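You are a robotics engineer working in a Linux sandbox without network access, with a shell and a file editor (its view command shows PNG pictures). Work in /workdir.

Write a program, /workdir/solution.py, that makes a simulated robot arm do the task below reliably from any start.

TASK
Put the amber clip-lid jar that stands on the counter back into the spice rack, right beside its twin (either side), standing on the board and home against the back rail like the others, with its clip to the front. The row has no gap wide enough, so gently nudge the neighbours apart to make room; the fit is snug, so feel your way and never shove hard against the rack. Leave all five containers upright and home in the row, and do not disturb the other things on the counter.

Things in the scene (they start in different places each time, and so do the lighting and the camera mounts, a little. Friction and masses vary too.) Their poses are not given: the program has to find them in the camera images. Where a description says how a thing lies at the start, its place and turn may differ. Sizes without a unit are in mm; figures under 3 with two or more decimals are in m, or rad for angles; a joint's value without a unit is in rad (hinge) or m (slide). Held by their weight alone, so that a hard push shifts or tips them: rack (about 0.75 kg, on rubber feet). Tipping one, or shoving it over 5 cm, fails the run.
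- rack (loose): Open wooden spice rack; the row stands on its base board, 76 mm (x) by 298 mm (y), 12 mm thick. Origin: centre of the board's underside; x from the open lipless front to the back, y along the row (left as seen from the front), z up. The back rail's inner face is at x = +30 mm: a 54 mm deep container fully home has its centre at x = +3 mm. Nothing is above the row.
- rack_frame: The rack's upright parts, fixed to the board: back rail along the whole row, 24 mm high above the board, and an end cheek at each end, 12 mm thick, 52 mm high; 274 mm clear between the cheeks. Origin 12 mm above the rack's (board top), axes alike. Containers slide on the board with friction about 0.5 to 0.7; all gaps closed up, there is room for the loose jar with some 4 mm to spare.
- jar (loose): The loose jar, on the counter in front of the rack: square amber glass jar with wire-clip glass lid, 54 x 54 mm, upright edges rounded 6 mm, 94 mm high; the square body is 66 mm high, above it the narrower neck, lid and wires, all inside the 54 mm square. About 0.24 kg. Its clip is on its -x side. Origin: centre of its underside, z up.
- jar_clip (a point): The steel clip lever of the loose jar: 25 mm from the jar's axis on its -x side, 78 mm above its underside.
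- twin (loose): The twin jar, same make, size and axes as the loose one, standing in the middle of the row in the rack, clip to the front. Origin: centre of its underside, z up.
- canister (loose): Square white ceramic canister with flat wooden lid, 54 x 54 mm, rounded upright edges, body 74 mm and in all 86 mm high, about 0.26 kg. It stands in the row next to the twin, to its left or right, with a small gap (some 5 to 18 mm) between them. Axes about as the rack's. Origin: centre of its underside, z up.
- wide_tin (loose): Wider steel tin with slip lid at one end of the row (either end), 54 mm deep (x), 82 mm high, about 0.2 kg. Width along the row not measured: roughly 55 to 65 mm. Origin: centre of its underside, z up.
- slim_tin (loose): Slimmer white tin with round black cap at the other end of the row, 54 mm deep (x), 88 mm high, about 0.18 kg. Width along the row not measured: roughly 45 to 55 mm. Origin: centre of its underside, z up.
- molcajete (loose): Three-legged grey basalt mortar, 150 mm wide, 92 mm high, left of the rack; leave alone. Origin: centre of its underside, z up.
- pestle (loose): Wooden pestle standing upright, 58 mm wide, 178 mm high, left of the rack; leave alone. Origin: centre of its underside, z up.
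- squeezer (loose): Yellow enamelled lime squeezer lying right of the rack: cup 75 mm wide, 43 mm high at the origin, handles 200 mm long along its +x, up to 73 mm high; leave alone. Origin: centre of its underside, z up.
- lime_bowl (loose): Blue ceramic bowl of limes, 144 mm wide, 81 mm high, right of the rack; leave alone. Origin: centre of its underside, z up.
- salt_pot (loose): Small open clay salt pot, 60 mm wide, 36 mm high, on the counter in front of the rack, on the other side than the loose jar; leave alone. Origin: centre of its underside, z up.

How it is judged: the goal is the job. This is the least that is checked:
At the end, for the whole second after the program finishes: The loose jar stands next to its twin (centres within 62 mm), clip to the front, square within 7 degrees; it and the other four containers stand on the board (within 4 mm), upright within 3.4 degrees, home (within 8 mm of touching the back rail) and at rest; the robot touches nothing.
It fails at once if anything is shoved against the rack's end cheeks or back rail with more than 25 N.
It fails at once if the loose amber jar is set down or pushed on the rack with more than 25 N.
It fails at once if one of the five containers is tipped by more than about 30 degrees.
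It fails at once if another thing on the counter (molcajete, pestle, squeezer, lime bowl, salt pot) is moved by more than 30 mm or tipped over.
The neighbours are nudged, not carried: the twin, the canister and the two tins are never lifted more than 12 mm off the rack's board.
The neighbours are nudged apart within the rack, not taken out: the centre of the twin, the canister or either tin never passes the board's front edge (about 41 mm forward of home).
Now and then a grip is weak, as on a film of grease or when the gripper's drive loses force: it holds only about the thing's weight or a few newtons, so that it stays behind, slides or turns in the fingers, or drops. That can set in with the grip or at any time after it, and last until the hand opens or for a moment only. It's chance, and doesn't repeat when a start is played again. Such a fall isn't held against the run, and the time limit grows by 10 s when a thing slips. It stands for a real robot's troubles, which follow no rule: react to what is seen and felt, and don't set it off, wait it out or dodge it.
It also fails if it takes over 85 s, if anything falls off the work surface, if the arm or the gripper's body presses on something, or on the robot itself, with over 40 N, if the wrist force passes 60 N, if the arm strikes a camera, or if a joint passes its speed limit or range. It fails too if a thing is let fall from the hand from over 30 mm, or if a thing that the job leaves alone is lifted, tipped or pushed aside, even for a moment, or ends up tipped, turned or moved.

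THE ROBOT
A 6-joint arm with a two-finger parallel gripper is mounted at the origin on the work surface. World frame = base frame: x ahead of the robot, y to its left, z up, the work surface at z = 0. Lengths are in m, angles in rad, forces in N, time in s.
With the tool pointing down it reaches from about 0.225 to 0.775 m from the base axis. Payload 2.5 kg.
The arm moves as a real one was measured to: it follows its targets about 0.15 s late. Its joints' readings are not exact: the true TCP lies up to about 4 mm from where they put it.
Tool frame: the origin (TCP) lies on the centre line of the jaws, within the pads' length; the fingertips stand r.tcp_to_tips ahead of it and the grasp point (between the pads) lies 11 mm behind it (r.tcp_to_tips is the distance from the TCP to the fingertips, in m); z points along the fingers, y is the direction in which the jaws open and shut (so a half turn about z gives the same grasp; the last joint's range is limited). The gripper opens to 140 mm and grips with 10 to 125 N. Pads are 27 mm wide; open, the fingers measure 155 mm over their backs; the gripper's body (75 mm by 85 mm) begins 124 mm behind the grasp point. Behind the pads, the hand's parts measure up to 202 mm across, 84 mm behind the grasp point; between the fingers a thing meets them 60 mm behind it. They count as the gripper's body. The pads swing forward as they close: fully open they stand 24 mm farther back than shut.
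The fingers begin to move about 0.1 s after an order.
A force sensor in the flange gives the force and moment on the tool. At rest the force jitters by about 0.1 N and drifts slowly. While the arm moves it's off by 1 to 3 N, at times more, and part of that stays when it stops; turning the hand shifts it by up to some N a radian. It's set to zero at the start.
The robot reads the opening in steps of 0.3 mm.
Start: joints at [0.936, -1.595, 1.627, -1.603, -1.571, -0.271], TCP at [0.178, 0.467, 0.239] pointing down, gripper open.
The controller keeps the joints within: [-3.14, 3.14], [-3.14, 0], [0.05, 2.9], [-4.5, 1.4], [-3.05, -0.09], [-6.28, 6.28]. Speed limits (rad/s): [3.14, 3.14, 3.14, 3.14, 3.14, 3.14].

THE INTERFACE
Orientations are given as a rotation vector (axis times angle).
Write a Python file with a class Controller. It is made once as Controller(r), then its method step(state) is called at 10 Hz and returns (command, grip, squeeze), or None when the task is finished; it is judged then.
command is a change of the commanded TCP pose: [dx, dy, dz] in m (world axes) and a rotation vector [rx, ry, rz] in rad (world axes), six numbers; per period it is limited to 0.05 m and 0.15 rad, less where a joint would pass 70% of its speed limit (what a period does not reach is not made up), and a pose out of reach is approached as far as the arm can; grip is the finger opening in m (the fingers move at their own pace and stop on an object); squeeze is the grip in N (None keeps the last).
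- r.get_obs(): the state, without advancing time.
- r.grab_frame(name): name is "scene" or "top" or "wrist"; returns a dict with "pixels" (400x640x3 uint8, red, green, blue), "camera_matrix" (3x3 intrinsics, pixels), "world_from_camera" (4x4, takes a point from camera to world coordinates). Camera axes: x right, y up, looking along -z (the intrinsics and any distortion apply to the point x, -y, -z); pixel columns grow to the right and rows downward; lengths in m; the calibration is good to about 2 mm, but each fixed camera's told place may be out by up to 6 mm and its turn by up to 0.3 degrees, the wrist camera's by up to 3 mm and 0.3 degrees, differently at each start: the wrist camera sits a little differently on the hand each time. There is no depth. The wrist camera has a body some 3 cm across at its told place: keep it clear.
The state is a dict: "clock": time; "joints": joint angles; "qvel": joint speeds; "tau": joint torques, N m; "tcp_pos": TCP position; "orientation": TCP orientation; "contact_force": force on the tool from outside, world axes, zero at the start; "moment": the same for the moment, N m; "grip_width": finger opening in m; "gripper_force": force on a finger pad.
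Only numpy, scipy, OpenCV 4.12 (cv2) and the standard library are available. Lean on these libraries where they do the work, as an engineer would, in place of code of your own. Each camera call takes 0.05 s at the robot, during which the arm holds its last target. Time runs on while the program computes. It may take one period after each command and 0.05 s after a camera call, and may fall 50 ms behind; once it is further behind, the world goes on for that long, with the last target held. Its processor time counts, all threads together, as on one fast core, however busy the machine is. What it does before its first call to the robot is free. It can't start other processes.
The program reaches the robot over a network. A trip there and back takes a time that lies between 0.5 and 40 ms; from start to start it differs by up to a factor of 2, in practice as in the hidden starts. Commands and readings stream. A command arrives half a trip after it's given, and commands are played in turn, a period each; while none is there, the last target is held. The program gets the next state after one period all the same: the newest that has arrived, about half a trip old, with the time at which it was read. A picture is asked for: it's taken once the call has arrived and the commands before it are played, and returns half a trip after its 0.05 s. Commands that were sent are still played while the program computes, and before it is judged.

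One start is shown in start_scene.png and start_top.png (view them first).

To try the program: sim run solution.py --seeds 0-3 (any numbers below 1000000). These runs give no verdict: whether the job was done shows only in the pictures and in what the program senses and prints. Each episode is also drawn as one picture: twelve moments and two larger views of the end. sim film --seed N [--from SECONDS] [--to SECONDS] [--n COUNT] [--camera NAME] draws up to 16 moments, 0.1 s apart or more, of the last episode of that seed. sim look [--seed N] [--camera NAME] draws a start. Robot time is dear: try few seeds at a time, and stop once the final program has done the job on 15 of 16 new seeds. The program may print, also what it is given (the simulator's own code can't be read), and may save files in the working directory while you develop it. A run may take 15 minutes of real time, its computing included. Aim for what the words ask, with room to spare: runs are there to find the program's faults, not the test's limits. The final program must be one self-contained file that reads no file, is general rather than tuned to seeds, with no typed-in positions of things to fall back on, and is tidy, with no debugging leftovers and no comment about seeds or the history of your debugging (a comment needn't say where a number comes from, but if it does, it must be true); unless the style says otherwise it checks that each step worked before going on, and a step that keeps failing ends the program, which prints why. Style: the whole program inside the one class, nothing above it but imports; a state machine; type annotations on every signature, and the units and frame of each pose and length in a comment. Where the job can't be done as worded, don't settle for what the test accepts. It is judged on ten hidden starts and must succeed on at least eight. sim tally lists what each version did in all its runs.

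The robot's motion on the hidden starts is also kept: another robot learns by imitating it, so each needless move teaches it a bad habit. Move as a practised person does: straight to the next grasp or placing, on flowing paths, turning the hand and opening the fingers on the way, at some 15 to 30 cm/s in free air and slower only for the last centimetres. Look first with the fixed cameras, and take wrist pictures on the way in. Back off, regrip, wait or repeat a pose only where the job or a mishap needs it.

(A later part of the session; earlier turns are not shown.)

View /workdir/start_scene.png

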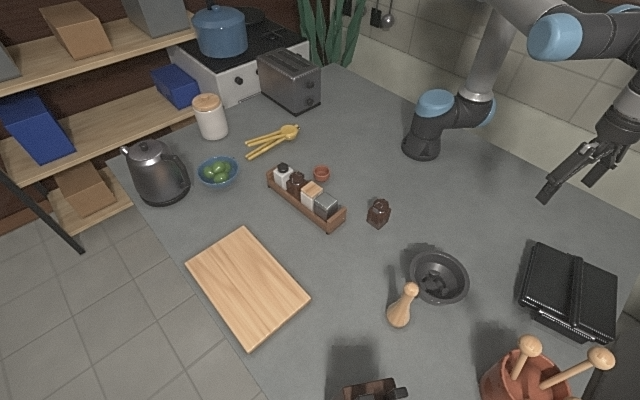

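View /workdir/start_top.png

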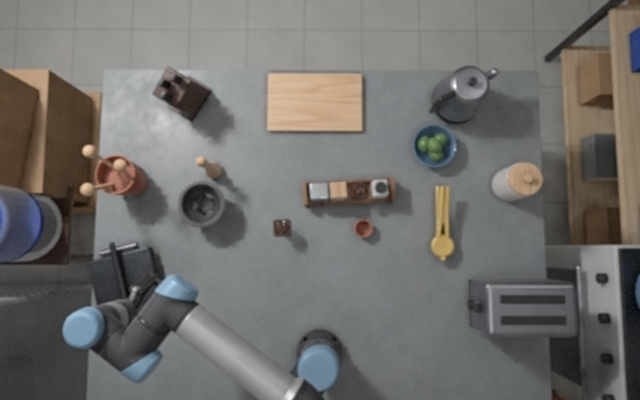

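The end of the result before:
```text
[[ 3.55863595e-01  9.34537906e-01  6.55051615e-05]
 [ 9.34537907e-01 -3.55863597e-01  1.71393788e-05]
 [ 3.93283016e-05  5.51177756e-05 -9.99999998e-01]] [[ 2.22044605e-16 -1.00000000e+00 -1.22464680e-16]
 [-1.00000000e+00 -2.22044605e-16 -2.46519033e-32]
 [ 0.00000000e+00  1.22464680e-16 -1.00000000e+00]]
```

```bash
cd /workdir; sed -i 's/yaw-np.pi\/2/yaw+np.pi\/2/' probe1.py; sim run probe1.py --seeds 1-4; cat > v1.py <<'E'
import pickle,glob,cv2,numpy as np,sys
for k,fn in enumerate(sorted(glob.glob('data/p1*'))):
    d=pickle.load(open(fn,'rb'))
    ims=[f['pixels'][...,::-1] for f in d['frames']]
    cv2.imwrite(f'm{k}.png',np.vstack([np.hstack(ims[i:i+3]) for i in (0,3,6)]))
E
python3 v1.py
```

View /workdir/m0.png

View /workdir/m1.png

```text
seed 1: stopped at 0.16 s: the program stopped with an error, or used up its computing time (0.16 s)
  peaks (forces smoothed over 0.04 s; joint_speed as a share of its limit): {'wrist_N': 0.01, 'joint_speed': 0.0}
  printed:
    Traceback (most recent call last):
      File "/workdir/probe1.py", line 46, in step
        try: p,Rr=next(s.gen)
                  ~~~~^^^^^^^
      File "/workdir/probe1.py", line 36, in run
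        (c,a),j=coarse(s.d['top']); print(c,a,j); s.d['coarse']=c,a,j
                ~~~~~~^^^^^^^^^^^^
      File "/workdir/probe1.py", line 17, in coarse
        return rack,min(js)[1]
               ^^^^
    UnboundLocalError: cannot access local variable 'rack' where it is not associated with a value
seed 2: stopped at 0.16 s: the program stopped with an error, or used up its computing time (0.16 s)
  peaks (forces smoothed over 0.04 s; joint_speed as a share of its limit): {'wrist_N': 0.01, 'joint_speed': 0.0}
  printed:
    Traceback (most recent call last):
      File "/workdir/probe1.py", line 46, in step
        try: p,Rr=next(s.gen)
                  ~~~~^^^^^^^
      File "/workdir/probe1.py", line 36, in run
        (c,a),j=coarse(s.d['top']); print(c,a,j); s.d['coarse']=c,a,j
                ~~~~~~^^^^^^^^^^^^
      File "/workdir/probe1.py", line 17, in coarse
        return rack,min(js)[1]
               ^^^^
    UnboundLocalError: cannot access local variable 'rack' where it is not associated with a value
seed 3: stopped at 0.16 s: the program stopped with an error, or used up its computing time (0.16 s)
  peaks (forces smoothed over 0.04 s; joint_speed as a share of its limit): {'wrist_N': 0.01, 'joint_speed': 0.0}
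  printed:
    Traceback (most recent call last):
      File "/workdir/probe1.py", line 46, in step
        try: p,Rr=next(s.gen)
                  ~~~~^^^^^^^
      File "/workdir/probe1.py", line 36, in run
        (c,a),j=coarse(s.d['top']); print(c,a,j); s.d['coarse']=c,a,j
                ~~~~~~^^^^^^^^^^^^
      File "/workdir/probe1.py", line 17, in coarse
        return rack,min(js)[1]
               ^^^^
    UnboundLocalError: cannot access local variable 'rack' where it is not associated with a value
seed 4: stopped at 0.16 s: the program stopped with an error, or used up its computing time (0.16 s)
  peaks (forces smoothed over 0.04 s; joint_speed as a share of its limit): {'wrist_N': 0.01, 'joint_speed': 0.0}
  printed:
    Traceback (most recent call last):
      File "/workdir/probe1.py", line 46, in step
        try: p,Rr=next(s.gen)
                  ~~~~^^^^^^^
      File "/workdir/probe1.py", line 36, in run
        (c,a),j=coarse(s.d['top']); print(c,a,j); s.d['coarse']=c,a,j
                ~~~~~~^^^^^^^^^^^^
      File "/workdir/probe1.py", line 17, in coarse
        return rack,min(js)[1]
               ^^^^
    UnboundLocalError: cannot access local variable 'rack' where it is not associated with a value
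4 run
```

```text
The path /workdir/m0.png does not exist. Please provide a valid path.
```

```text
The path /workdir/m1.png does not exist. Please provide a valid path.
```

```bash
cd /workdir; for s in $(seq 13 30); do sim look --seed $s --camera top >/dev/null; done; cat > co.py <<'E'
import numpy as np, cv2
from scipy import ndimage
def proj(f,P):
    T=np.linalg.inv(f['world_from_camera']);c=(P@T[:3,:3].T+T[:3,3])*[1,-1,-1];u=c@f['camera_matrix'].T;return u[...,:2]/u[...,2:]
def coarse(f,dbg=False):
    h=.004
    X,Y=np.meshgrid(np.arange(.2,.82,h),np.arange(-.5,.5,h),indexing='ij')
    uv=proj(f,np.stack([X,Y,X*0+.05],-1)).astype(np.float32)
    g=cv2.remap(f['pixels'],uv,None,1).astype(np.float32)+8
    g/=np.median(g.reshape(-1,3),0)
    w=np.log(g[...,0]/g[...,1]).clip(0,None); lum=g[...,1]
    U,V=np.meshgrid(np.arange(-25,26)*h,np.arange(-45,46)*h,indexing='ij')
    best=(-1,)
    for a in np.radians(np.arange(-24,25,2)):
        x=U*np.cos(a)+V*np.sin(a);y=abs(V*np.cos(a)-U*np.sin(a))
        t=((abs(x)<.038)&(y<.149)&~((x>-.024)&(y>.066)&(y<.128))).astype(np.float32)
        s=cv2.matchTemplate(w.clip(0,.3),cv2.GaussianBlur(t,(0,0),1),cv2.TM_CCOEFF_NORMED)
        i,j=np.unravel_index(s.argmax(),s.shape)
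        if s[i,j]>best[0]: best=(s[i,j],np.array([X[i+25,0],Y[0,j+45]]),a)
    sc,c,a=best
    x=(X-c[0])*np.cos(a)+(Y-c[1])*np.sin(a);y=(Y-c[1])*np.cos(a)-(X-c[0])*np.sin(a)
    l,n=ndimage.label((w>.18)&~((x>-.046)&(abs(y)<.157))&(x<.06)&(abs(y)<.35))
    js=[]
    for i in range(1,n+1):
        m=l==i
        if .0018<m.sum()*h*h<.005 and max(np.ptp(X[m]),np.ptp(Y[m]))<.085: js.append((round(float(g[...,0][m].mean()),2),round(float(w[m].mean()),2),round(m.sum()*h*h*1e6),(X[m].mean(),Y[m].mean())))
    js.sort()
    if dbg: print(round(sc,2),c.round(3),round(np.degrees(a)),[j[:3] for j in js],np.round(js[0][3],3))
    return (c,a),js[0][3]
if __name__=='__main__':
    import pickle,glob,time
    f=pickle.load(open(sorted(glob.glob('data/p0*'))[0],'rb'))['top']
    for i in range(1,31):
        f['pixels']=cv2.imread(f'pics/look_{i}.png')[...,::-1].copy();t=time.process_time();print(i,end=' ');coarse(f,1)
    print(time.process_time()-t)
E
python3 co.py
```

```text
1 0.83 [0.62 0.16] 10 [(0.77, 0.36, 2480)] [0.385 0.159]
2 0.92 [ 0.572 -0.108] -10 [(0.88, 0.37, 2704)] [ 0.393 -0.168]
3 0.81 [ 0.668 -0.188] 0 [(0.76, 0.35, 2576)] [ 0.54 -0.22]
4 0.9 [ 0.56  -0.116] -10 [(0.74, 0.39, 2544)] [ 0.436 -0.19 ]
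5 0.86 [0.568 0.088] -4 [(0.87, 0.38, 2752)] [0.448 0.159]
6 0.91 [ 0.608 -0.104] -4 [(0.98, 0.32, 2560)] [ 0.386 -0.177]
7 0.75 [0.652 0.088] -8 [(0.92, 0.38, 2752)] [0.467 0.129]
8 0.92 [0.592 0.124] 4 [(0.85, 0.37, 2736)] [ 0.387 -0.117]
9 0.81 [0.536 0.056] 8 [(0.79, 0.34, 2896)] [0.409 0.184]
10 0.77 [0.56  0.028] -10 [(0.83, 0.32, 2400)] [0.462 0.093]
11 0.85 [ 0.608 -0.08 ] -12 [(0.72, 0.38, 2528)] [ 0.434 -0.2  ]
12 0.77 [0.64  0.108] -8 [(0.61, 0.27, 1840), (0.76, 0.37, 2512)] [0.503 0.265]
13 0.94 [ 0.62  -0.064] -6 [(0.75, 0.3, 2304)] [ 0.445 -0.19 ]
14 0.84 [ 0.644 -0.052] 6 [(0.74, 0.38, 2528)] [ 0.462 -0.129]
15 0.91 [0.584 0.068] -12 [(0.96, 0.32, 2656)] [0.46  0.111]
16 0.9 [ 0.504 -0.12 ] -2 [(0.62, 0.27, 1936), (0.77, 0.37, 2848)] [0.443 0.1  ]
17 0.92 [ 0.584 -0.116] -4 [(0.89, 0.3, 2384)] [0.443 0.074]
18 0.71 [0.596 0.136] -12 [(0.65, 0.26, 2064), (0.91, 0.39, 3072)] [ 0.547 -0.094]
19 0.86 [0.624 0.164] -10 [(0.93, 0.34, 2736)] [ 0.433 -0.096]
20 0.9 [0.54  0.004] 0 [(0.83, 0.37, 2688)] [0.413 0.083]
21 0.87 [ 0.504 -0.068] -8 [(0.84, 0.33, 2624)] [ 0.387 -0.157]
22 0.88 [ 0.624 -0.192] 4 [(0.91, 0.35, 2576)] [ 0.449 -0.226]
23 0.75 [0.6   0.072] -10 [(0.89, 0.36, 2672)] [0.508 0.143]
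24 0.83 [ 0.632 -0.108] -2 [(0.86, 0.34, 2656)] [ 0.394 -0.136]
25 0.71 [ 0.664 -0.152] -2 [(0.81, 0.29, 2192)] [0.448 0.116]
26 0.81 [ 0.556 -0.064] 4 [(0.83, 0.32, 2384)] [0.436 0.103]
27 0.85 [ 0.544 -0.048] -6 [(0.79, 0.25, 1984), (0.89, 0.34, 2400)] [0.453 0.139]
28 0.78 [0.548 0.052] -12 [(0.84, 0.26, 2480), (0.98, 0.37, 2768)] [ 0.536 -0.156]
29 0.9 [0.556 0.02 ] -4 [(0.84, 0.39, 2736)] [0.425 0.083]
30 0.87 [ 0.524 -0.028] 4 [(0.82, 0.32, 2560)] [0.406 0.084]
0.05994820900000031
```

```bash
cd /workdir; sed -i 's/(w>.18)/(w>.11)/; s/.0018<m.sum()\*h\*h<.005/.0014<m.sum()*h*h<.0055/' co.py; python3 co.py
```

```text
1 0.83 [0.62 0.16] 10 [(0.7, 0.19, 2240), (0.81, 0.31, 3200)] [ 0.522 -0.023]
2 0.92 [ 0.572 -0.108] -10 [(0.67, 0.21, 2560), (0.9, 0.32, 3536)] [0.551 0.178]
3 0.81 [ 0.668 -0.188] 0 [(0.61, 0.21, 2320), (0.79, 0.31, 3312)] [ 0.488 -0.01 ]
4 0.9 [ 0.56  -0.116] -10 [(0.65, 0.21, 2528), (0.77, 0.34, 3248)] [0.549 0.092]
5 0.86 [0.568 0.088] -4 [(0.59, 0.19, 2448), (0.9, 0.32, 3664)] [ 0.462 -0.208]
6 0.91 [ 0.608 -0.104] -4 [(0.88, 0.21, 2816), (0.99, 0.28, 3296)] [0.452 0.119]
7 0.75 [0.652 0.088] -8 [(0.64, 0.2, 2464), (0.93, 0.16, 2912), (0.95, 0.33, 3488)] [ 0.547 -0.123]
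8 0.92 [0.592 0.124] 4 [(0.72, 0.21, 2736), (0.87, 0.32, 3424)] [0.47  0.113]
9 0.81 [0.536 0.056] 8 [(0.63, 0.21, 2464), (0.78, 0.3, 3680)] [ 0.45  -0.068]
10 0.77 [0.56  0.028] -10 [(0.62, 0.18, 2112), (0.86, 0.28, 3104), (0.87, 0.15, 1968)] [ 0.435 -0.186]
11 0.85 [ 0.608 -0.08 ] -12 [(0.63, 0.24, 2400), (0.75, 0.33, 3168)] [ 0.517 -0.013]
12 0.77 [0.64  0.108] -8 [(0.64, 0.23, 2816), (0.71, 0.18, 2448), (0.8, 0.32, 3264)] [0.504 0.266]
13 0.94 [ 0.62  -0.064] -6 [(0.62, 0.15, 1616), (0.78, 0.26, 3008)] [0.485 0.076]
14 0.84 [ 0.644 -0.052] 6 [(0.64, 0.2, 2592), (0.78, 0.33, 3232)] [0.532 0.051]
15 0.91 [0.584 0.068] -12 [(0.87, 0.13, 1968), (0.97, 0.28, 3488)] [0.662 0.353]
16 0.9 [ 0.504 -0.12 ] -2 [(0.63, 0.24, 2608), (0.78, 0.33, 3440)] [0.443 0.098]
17 0.92 [ 0.584 -0.116] -4 [(0.67, 0.17, 2416), (0.91, 0.26, 3120)] [ 0.442 -0.263]
18 0.71 [0.596 0.136] -12 [(0.66, 0.23, 2912), (0.8, 0.17, 2544), (0.92, 0.35, 3792)] [ 0.546 -0.094]
19 0.86 [0.624 0.164] -10 [(0.69, 0.16, 2384), (0.92, 0.16, 2992), (0.94, 0.29, 3488)] [0.449 0.255]
20 0.9 [0.54  0.004] 0 [(0.66, 0.19, 2528), (0.85, 0.32, 3328)] [ 0.464 -0.211]
21 0.87 [ 0.504 -0.068] -8 [(0.65, 0.15, 1680), (0.85, 0.29, 3312)] [0.38  0.217]
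22 0.88 [ 0.624 -0.192] 4 [(0.9, 0.2, 2912), (0.92, 0.3, 3312)] [0.539 0.028]
23 0.75 [0.6   0.072] -10 [(0.62, 0.22, 2384), (0.85, 0.16, 2224), (0.91, 0.32, 3312)] [ 0.458 -0.082]
24 0.83 [ 0.632 -0.108] -2 [(0.72, 0.16, 2064), (0.87, 0.3, 3408)] [0.513 0.049]
25 0.71 [ 0.664 -0.152] -2 [(0.66, 0.15, 1872), (0.84, 0.25, 2992)] [ 0.553 -0.206]
26 0.81 [ 0.556 -0.064] 4 [(0.69, 0.18, 2320), (0.85, 0.28, 3136)] [ 0.46  -0.104]
27 0.85 [ 0.544 -0.048] -6 [(0.8, 0.21, 2960), (0.92, 0.29, 3200)] [0.454 0.139]
28 0.78 [0.548 0.052] -12 [(0.84, 0.23, 3216), (0.99, 0.32, 3520), (1.09, 0.13, 2048)] [ 0.536 -0.155]
29 0.9 [0.556 0.02 ] -4 [(0.62, 0.23, 2256), (0.88, 0.33, 3520)] [ 0.422 -0.123]
30 0.87 [ 0.524 -0.028] 4 [(0.67, 0.21, 2608), (0.85, 0.28, 3376)] [ 0.403 -0.167]
0.034712030000000116
```

```bash
cd /workdir; python3 - <<'E'
p=open('probe1.py').read(); c=open('co.py').read().split("if __name__")[0]
i=p.index('def proj');j=p.index('def ori')
open('probe1.py','w').write(p[:i]+c+p[j:])
E
sim run probe1.py --seeds 1 && sim run probe1.py --seeds 6;python3 v1.py
```

View /workdir/m0.png

View /workdir/m1.png

```text
seed 1: ran (9.07 s)
  peaks (forces smoothed over 0.04 s; joint_speed as a share of its limit): {'wrist_N': 1.89, 'joint_speed': 0.28}
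  printed:
    [0.62  0.176] 0.17453292519943295 (np.float64(0.5181111111111113), np.float64(-0.00702777777777734))
    [[ 3.55805965e-01  9.34559849e-01  5.54738372e-05]
     [ 9.34559851e-01 -3.55805966e-01  8.40117774e-06]
     [ 2.75893257e-05  4.88544319e-05 -9.99999998e-01]] [[ 2.22044605e-16  1.00000000e+00  1.22464680e-16]
     [ 1.00000000e+00 -2.22044605e-16 -2.46519033e-32]
     [ 0.00000000e+00  1.22464680e-16 -1.00000000e+00]]
seed 1 drawn, picture: /workdir/pics/film_6_1.png
1 run
seed 6: ran (9.07 s)
  peaks (forces smoothed over 0.04 s; joint_speed as a share of its limit): {'wrist_N': 2.55, 'joint_speed': 0.37}
  printed:
    [ 0.612 -0.104] -0.03490658503988659 (np.float64(0.45137634408602184), np.float64(0.11509677419354893))
    [[ 3.55783535e-01  9.34568390e-01 -2.48843742e-06]
     [ 9.34568389e-01 -3.55783535e-01  5.11154825e-05]
     [ 4.68855691e-05 -2.05116620e-05 -9.99999999e-01]] [[ 2.22044605e-16  1.00000000e+00  1.22464680e-16]
     [ 1.00000000e+00 -2.22044605e-16 -2.46519033e-32]
     [ 0.00000000e+00  1.22464680e-16 -1.00000000e+00]]
seed 6 drawn, picture: /workdir/pics/film_7_6.png
1 run
```

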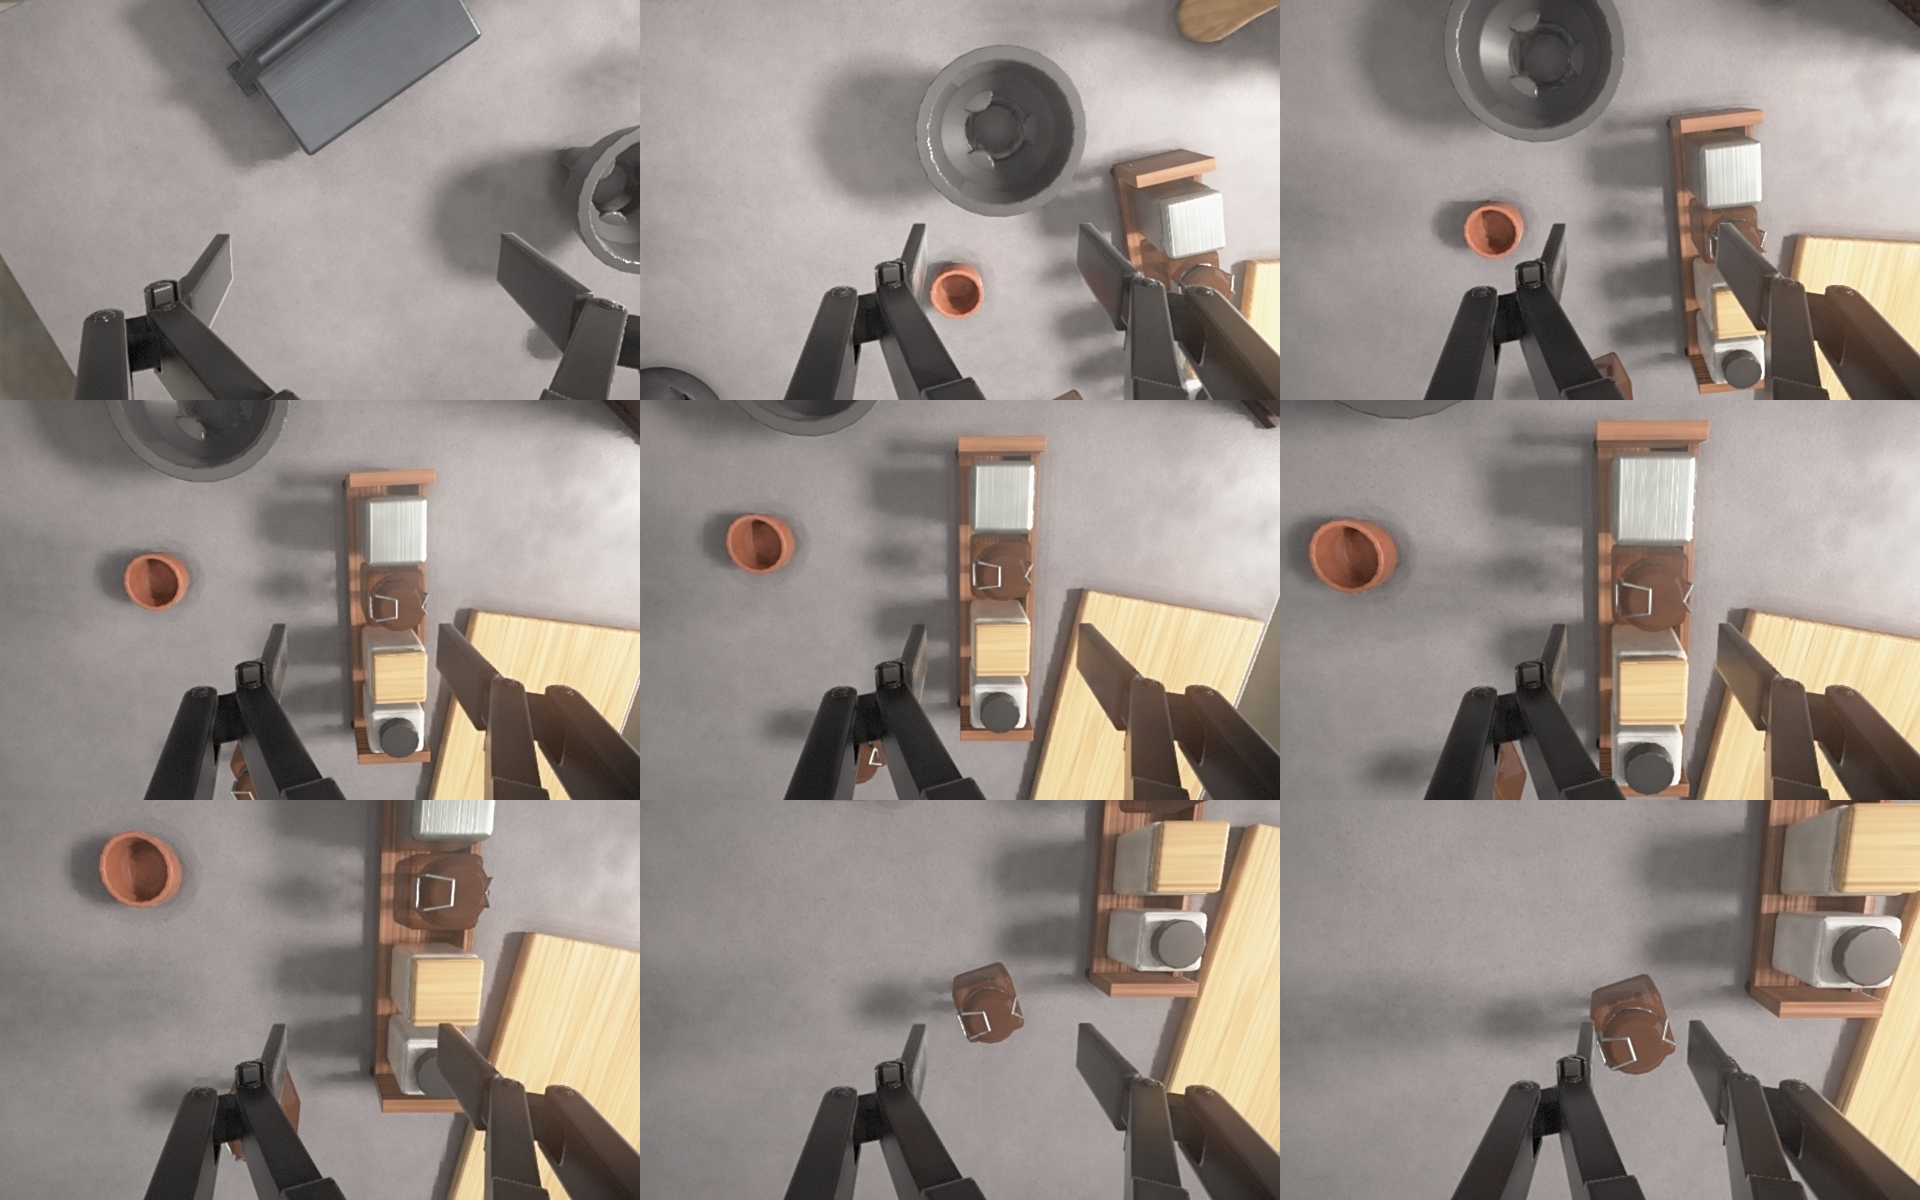

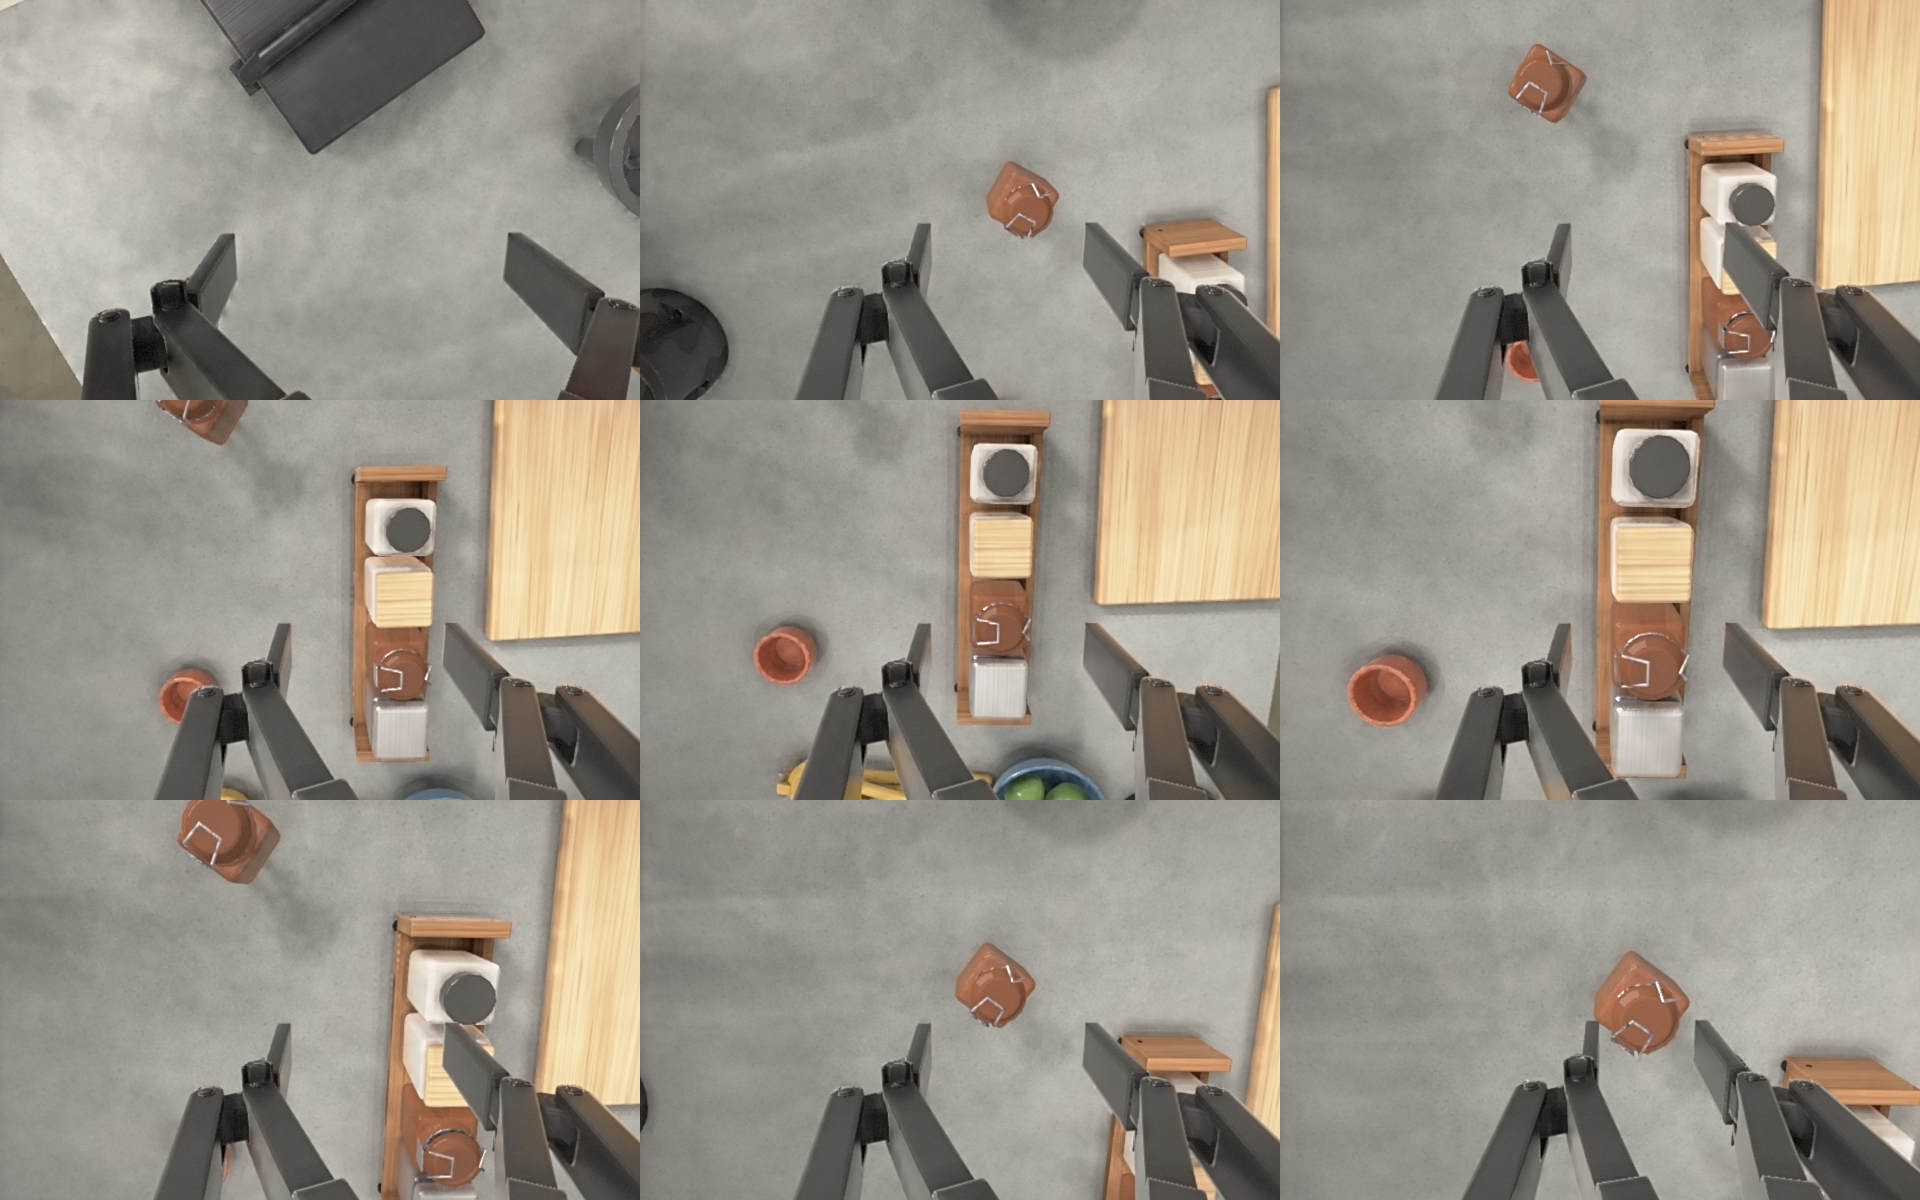

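```bash
cd /workdir; cat > v2.py <<'E'
import pickle,glob,cv2,numpy as np,sys
from scipy.spatial.transform import Rotation as R
np.set_printoptions(precision=4,suppress=True,linewidth=150)
D=[pickle.load(open(fn,'rb')) for fn in sorted(glob.glob('data/p1*'))]
z=lambda k,i,x,y,w,h,s:cv2.resize(D[k]['frames'][i]['pixels'][y:y+h,x:x+w,::-1],None,fx=s,fy=s,interpolation=cv2.INTER_CUBIC)
cv2.imwrite('m.png',np.hstack([z(0,5,300,0,150,400,3),z(1,5,300,0,150,400,3),z(0,6,360,0,150,400,3),z(1,6,370,0,150,400,3)]))
cv2.imwrite('w.png',np.vstack([np.hstack([z(0,8,290,150,140,140,5),z(1,8,290,130,140,140,5)]),np.hstack([z(0,7,290,130,140,140,5),z(1,2,200,20,140,140,5)])]))
for d in D:
  print(d['frames'][0]['camera_matrix'].ravel())
  for f in d['frames']:
    o=f['obs'];T=np.eye(4);T[:3,:3]=R.from_rotvec(o['orientation']).as_matrix();T[:3,3]=o['tcp_pos']
    C=np.linalg.inv(T)@f['world_from_camera'];print(f['name'],o['clock'],C[:3,3],R.from_matrix(C[:3,:3]).as_rotvec(),o['grip_width'],o['tcp_pos'])
for st,p in D[0]['log']: print(st['clock'],p,st['tcp_pos'],st['contact_force'].round(1),round(st['grip_width'],4))
E
python3 v2.py
```

View /workdir/m.png

View /workdir/w.png

```text
[406.9671   0.     322.7327   0.     406.9671 194.2705   0.       0.       1.    ]
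start 0.1583 [ 0.0853 -0.0247 -0.2155] [2.0845 2.0875 0.2669] 0.140104 [0.1779 0.4673 0.2392]
mov 1.7083 [ 0.0936 -0.0366 -0.2161] [2.069  2.1046 0.269 ] 0.084992 [0.4416 0.2945 0.2279]
mov 2.1583 [ 0.0934 -0.0336 -0.216 ] [2.0718 2.1015 0.2686] 0.084992 [0.5373 0.2311 0.2238]
mov 2.5083 [ 0.0911 -0.0303 -0.2158] [2.0762 2.0967 0.268 ] 0.084992 [0.5904 0.1957 0.2214]
rack.22 3.2667 [ 0.0853 -0.0247 -0.2155] [2.0844 2.0875 0.2669] 0.084992 [0.62  0.176 0.22 ]
rack.14 4.5167 [ 0.0853 -0.0247 -0.2155] [2.0846 2.0875 0.2668] 0.084992 [0.62  0.176 0.14 ]
mov 5.3667 [ 0.0932 -0.0183 -0.213 ] [2.0846 2.0875 0.2669] 0.084992 [0.5731 0.0911 0.1633]
jar.19 6.5167 [ 0.0853 -0.0247 -0.2155] [2.0845 2.0875 0.2669] 0.084992 [ 0.5181 -0.007   0.19  ]
jar.13 7.775 [ 0.0853 -0.0247 -0.2155] [2.0845 2.0875 0.2669] 0.054116 [ 0.5181 -0.007   0.13  ]
[406.9671   0.     322.7327   0.     406.9671 194.2705   0.       0.       1.    ]
start 0.1583 [ 0.0853 -0.0247 -0.2155] [2.0845 2.0875 0.2668] 0.140104 [0.1779 0.4673 0.2392]
mov 1.7083 [ 0.0999 -0.0391 -0.216 ] [2.0752 2.0978 0.2682] 0.084992 [0.4377 0.1282 0.228 ]
mov 2.1583 [ 0.0982 -0.0357 -0.216 ] [2.0768 2.096  0.2679] 0.084992 [0.5313 0.0038 0.224 ]
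mov 2.5083 [ 0.0942 -0.0316 -0.2158] [2.0794 2.0931 0.2675] 0.084992 [ 0.5831 -0.0654  0.2215]
rack.22 3.2667 [ 0.0853 -0.0247 -0.2154] [2.0846 2.0875 0.2669] 0.084992 [ 0.612 -0.104  0.22 ]
rack.14 4.5167 [ 0.0853 -0.0247 -0.2155] [2.0845 2.0875 0.2668] 0.084992 [ 0.612 -0.104  0.14 ]
mov 5.3667 [ 0.075  -0.0166 -0.213 ] [2.0844 2.0876 0.2669] 0.084992 [ 0.5381 -0.0023  0.1634]
jar.19 6.5167 [ 0.0853 -0.0247 -0.2155] [2.0845 2.0875 0.2668] 0.084992 [0.4514 0.1151 0.19  ]
jar.13 7.775 [ 0.0853 -0.0247 -0.2155] [2.0845 2.0875 0.2669] 0.054116 [0.4514 0.1151 0.13  ]
0.1583 [0.1779 0.4673 0.2392] [0.1779 0.4673 0.2392] [ 0.   0.3 -0.1] 0.1401
0.2583 [0.18   0.4659 0.2391] [0.1781 0.4671 0.2392] [-0.3  0.4 -0.3] 0.1401
0.3583 [0.186  0.462  0.2389] [0.1799 0.466  0.2391] [-0.3  0.7 -0.3] 0.1175
0.4583 [0.1955 0.4557 0.2384] [0.1847 0.4629 0.2389] [-1.2  0.6 -0.2] 0.0926
0.5583 [0.2083 0.4473 0.2379] [0.1929 0.4575 0.2386] [0.3 1.6 1.2] 0.085
0.6583 [0.2239 0.437  0.2372] [0.2044 0.45   0.2381] [ 0.1  0.9 -0.8] 0.085
0.7583 [0.2421 0.425  0.2364] [0.2189 0.4406 0.2375] [-0.5  1.7 -1.9] 0.085
0.8583 [0.2625 0.4116 0.2355] [0.2361 0.4294 0.2367] [-1.4  0.9 -1.1] 0.085
0.9583 [0.2848 0.3969 0.2346] [0.2556 0.4167 0.2358] [ 1.1  0.7 -1.1] 0.085
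1.0583 [0.3086 0.3812 0.2335] [0.2771 0.4026 0.2349] [-1.6 -0.1  0.9] 0.085
1.1583 [0.3335 0.3647 0.2324] [0.3002 0.3875 0.2339] [-1.6 -0.2 -1.9] 0.085
1.2583 [0.3594 0.3477 0.2313] [0.3247 0.3715 0.2329] [ 0.3  2.2 -0.4] 0.085
1.3583 [0.3857 0.3304 0.2302] [0.3501 0.3548 0.2318] [1.1 1.1 0.7] 0.085
1.4583 [0.4122 0.3129 0.229 ] [0.3761 0.3377 0.2307] [ 1.5  3.  -1.4] 0.085
1.5583 [0.4386 0.2956 0.2279] [0.4024 0.3204 0.2296] [-0.2  1.4  0.2] 0.085
1.6583 [0.4644 0.2785 0.2268] [0.4287 0.303  0.2285] [ 0.   3.2 -1.3] 0.085
1.8083 [0.4894 0.2621 0.2257] [0.4606 0.2815 0.2269] [-0.8  3.2  1.1] 0.085
1.9083 [0.5132 0.2464 0.2246] [0.4815 0.268  0.2262] [1.4 2.4 1.5] 0.085
2.0083 [0.5354 0.2317 0.2237] [0.5044 0.2529 0.2253] [ 1.2  1.1 -0.9] 0.085
2.1083 [0.5558 0.2183 0.2228] [0.5268 0.2381 0.2243] [ 0.3  2.3 -0.4] 0.085
2.2583 [0.574  0.2063 0.222 ] [0.5526 0.2207 0.2229] [2.1 3.2 0. ] 0.085
2.3583 [0.5897 0.196  0.2213] [0.5679 0.2107 0.2224] [1.  1.9 0.7] 0.085
2.4583 [0.6024 0.1876 0.2208] [0.5834 0.2004 0.2217] [ 1.   1.4 -0.3] 0.085
2.6083 [0.612  0.1813 0.2203] [0.6    0.1892 0.2208] [0.7 2.5 0.9] 0.085
2.7083 [0.6179 0.1774 0.2201] [0.6083 0.1838 0.2205] [1.4 0.7 0.6] 0.085
2.8083 [0.62  0.176 0.22 ] [0.6148 0.1794 0.2202] [1.3 1.7 0.8] 0.085
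2.9083 [0.62  0.176 0.22 ] [0.6184 0.177  0.22  ] [ 1.   1.4 -0.1] 0.085
3.0083 [0.62  0.176 0.22 ] [0.6196 0.1763 0.2199] [0.6 2.  0.1] 0.085
3.1083 [0.62  0.176 0.22 ] [0.6199 0.1761 0.22  ] [ 0.9  2.  -0.1] 0.085
3.2083 [0.62  0.176 0.22 ] [0.62  0.176 0.22 ] [ 1.3  2.  -0.5] 0.085
3.3667 [0.62   0.176  0.2166] [0.6201 0.176  0.2196] [0.6 2.1 0.5] 0.085
3.4667 [0.62   0.176  0.2075] [0.6201 0.176  0.2168] [1.3 1.9 1.3] 0.085
3.5667 [0.62   0.176  0.1947] [0.6202 0.176  0.2098] [ 0.6  1.6 -0.5] 0.085
3.6667 [0.62  0.176 0.18 ] [0.6202 0.176  0.1987] [ 0.5  2.1 -0.1] 0.085
3.7667 [0.62   0.176  0.1653] [0.6202 0.176  0.1852] [ 1.5  2.7 -0.5] 0.085
3.8667 [0.62   0.176  0.1525] [0.6202 0.176  0.171 ] [ 0.7  1.9 -0.8] 0.085
3.9667 [0.62   0.176  0.1434] [0.6201 0.176  0.1579] [ 0.8  2.1 -2.1] 0.085
4.0667 [0.62  0.176 0.14 ] [0.6199 0.176  0.1479] [ 1.8  2.8 -0.3] 0.085
4.1667 [0.62  0.176 0.14 ] [0.6199 0.176  0.1424] [ 0.9  1.9 -0.5] 0.085
4.2667 [0.62  0.176 0.14 ] [0.6199 0.176  0.1406] [1.4 1.6 0.1] 0.085
4.3667 [0.62  0.176 0.14 ] [0.62   0.176  0.1401] [1.1 1.6 0.4] 0.085
4.4667 [0.62  0.176 0.14 ] [0.62  0.176 0.14 ] [ 1.   2.  -0.1] 0.085
4.6167 [0.6187 0.1737 0.1406] [0.6198 0.1757 0.1401] [1.2 1.9 0.1] 0.085
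4.7167 [0.615  0.1671 0.1424] [0.6187 0.1738 0.1406] [ 1.7  2.3 -0.3] 0.085
4.8167 [0.6094 0.157  0.1452] [0.6158 0.1685 0.1419] [ 1.8  2.9 -0.4] 0.085
4.9167 [0.6021 0.1439 0.1488] [0.611  0.1598 0.1444] [ 1.3  2.6 -0.9] 0.085
5.0167 [0.5936 0.1285 0.153 ] [0.6045 0.148  0.1476] [1.4 1.6 1. ] 0.085
5.1167 [0.5841 0.1116 0.1576] [0.5966 0.1336 0.1516] [1.6 2.1 0.1] 0.085
5.2167 [0.5741 0.0936 0.1625] [0.5877 0.1174 0.1561] [ 1.6  3.1 -0.4] 0.085
5.3167 [0.564  0.0753 0.1675] [0.5781 0.0999 0.1609] [0.6 1.8 0.8] 0.085
5.4667 [0.554  0.0574 0.1724] [0.5656 0.0778 0.167 ] [ 1.4  2.6 -0.2] 0.085
5.5667 [0.5445 0.0404 0.177 ] [0.5574 0.063  0.1709] [4. 3. 1.] 0.085
5.6667 [0.536  0.0251 0.1812] [0.5483 0.0467 0.1754] [ 1.7  1.1 -0.4] 0.085
5.7667 [0.5287 0.012  0.1848] [0.5397 0.0311 0.1796] [ 1.1  2.3 -0.4] 0.085
5.8667 [0.5231 0.0019 0.1876] [0.532  0.0175 0.1833] [1.8 1.7 0.1] 0.085
5.9667 [ 0.5194 -0.0047  0.1894] [0.5259 0.0065 0.1864] [-0.4  1.4 -0.4] 0.085
6.0667 [ 0.5181 -0.007   0.19  ] [ 0.5216 -0.0012  0.1885] [1.8 1.  0.9] 0.085
6.1667 [ 0.5181 -0.007   0.19  ] [ 0.5193 -0.0052  0.1896] [ 1.   1.3 -0.2] 0.085
6.2667 [ 0.5181 -0.007   0.19  ] [ 0.5184 -0.0066  0.1899] [0.7 2.2 0.1] 0.085
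6.3667 [ 0.5181 -0.007   0.19  ] [ 0.5182 -0.0069  0.19  ] [ 0.7  1.9 -0.5] 0.085
6.4667 [ 0.5181 -0.007   0.19  ] [ 0.5181 -0.007   0.19  ] [ 0.9  2.4 -0.3] 0.085
6.6167 [ 0.5181 -0.007   0.1856] [ 0.5182 -0.007   0.1895] [0.9 2.2 0.2] 0.085
6.7167 [ 0.5181 -0.007   0.1744] [ 0.5183 -0.0071  0.1859] [0.4 0.7 1.5] 0.085
6.8167 [ 0.5181 -0.007   0.16  ] [ 0.5184 -0.0071  0.1774] [ 1.3  2.3 -0.8] 0.085
6.9167 [ 0.5181 -0.007   0.1456] [ 0.5183 -0.0071  0.1648] [-0.1  2.5 -0.1] 0.085
7.0167 [ 0.5181 -0.007   0.1344] [ 0.5183 -0.0071  0.1511] [ 1.3  1.3 -0.1] 0.085
7.1167 [ 0.5181 -0.007   0.13  ] [ 0.5181 -0.007   0.1398] [0.1 3.3 0.3] 0.085
7.2167 [ 0.5181 -0.007   0.13  ] [ 0.518  -0.007   0.1331] [ 1.3  2.2 -0.6] 0.085
7.3167 [ 0.5181 -0.007   0.13  ] [ 0.518  -0.007   0.1308] [1.  1.3 0.4] 0.0627
7.4167 [ 0.5181 -0.007   0.13  ] [ 0.5181 -0.007   0.1302] [0.8 1.4 0.2] 0.0541
7.5167 [ 0.5181 -0.007   0.13  ] [ 0.5181 -0.007   0.13  ] [0.8 1.6 0.6] 0.0541
7.6167 [ 0.5181 -0.007   0.13  ] [ 0.5181 -0.007   0.13  ] [0.7 2.  0.3] 0.0541
7.7167 [ 0.5181 -0.007   0.13  ] [ 0.5181 -0.007   0.13  ] [1.  1.7 0.8] 0.0541
```

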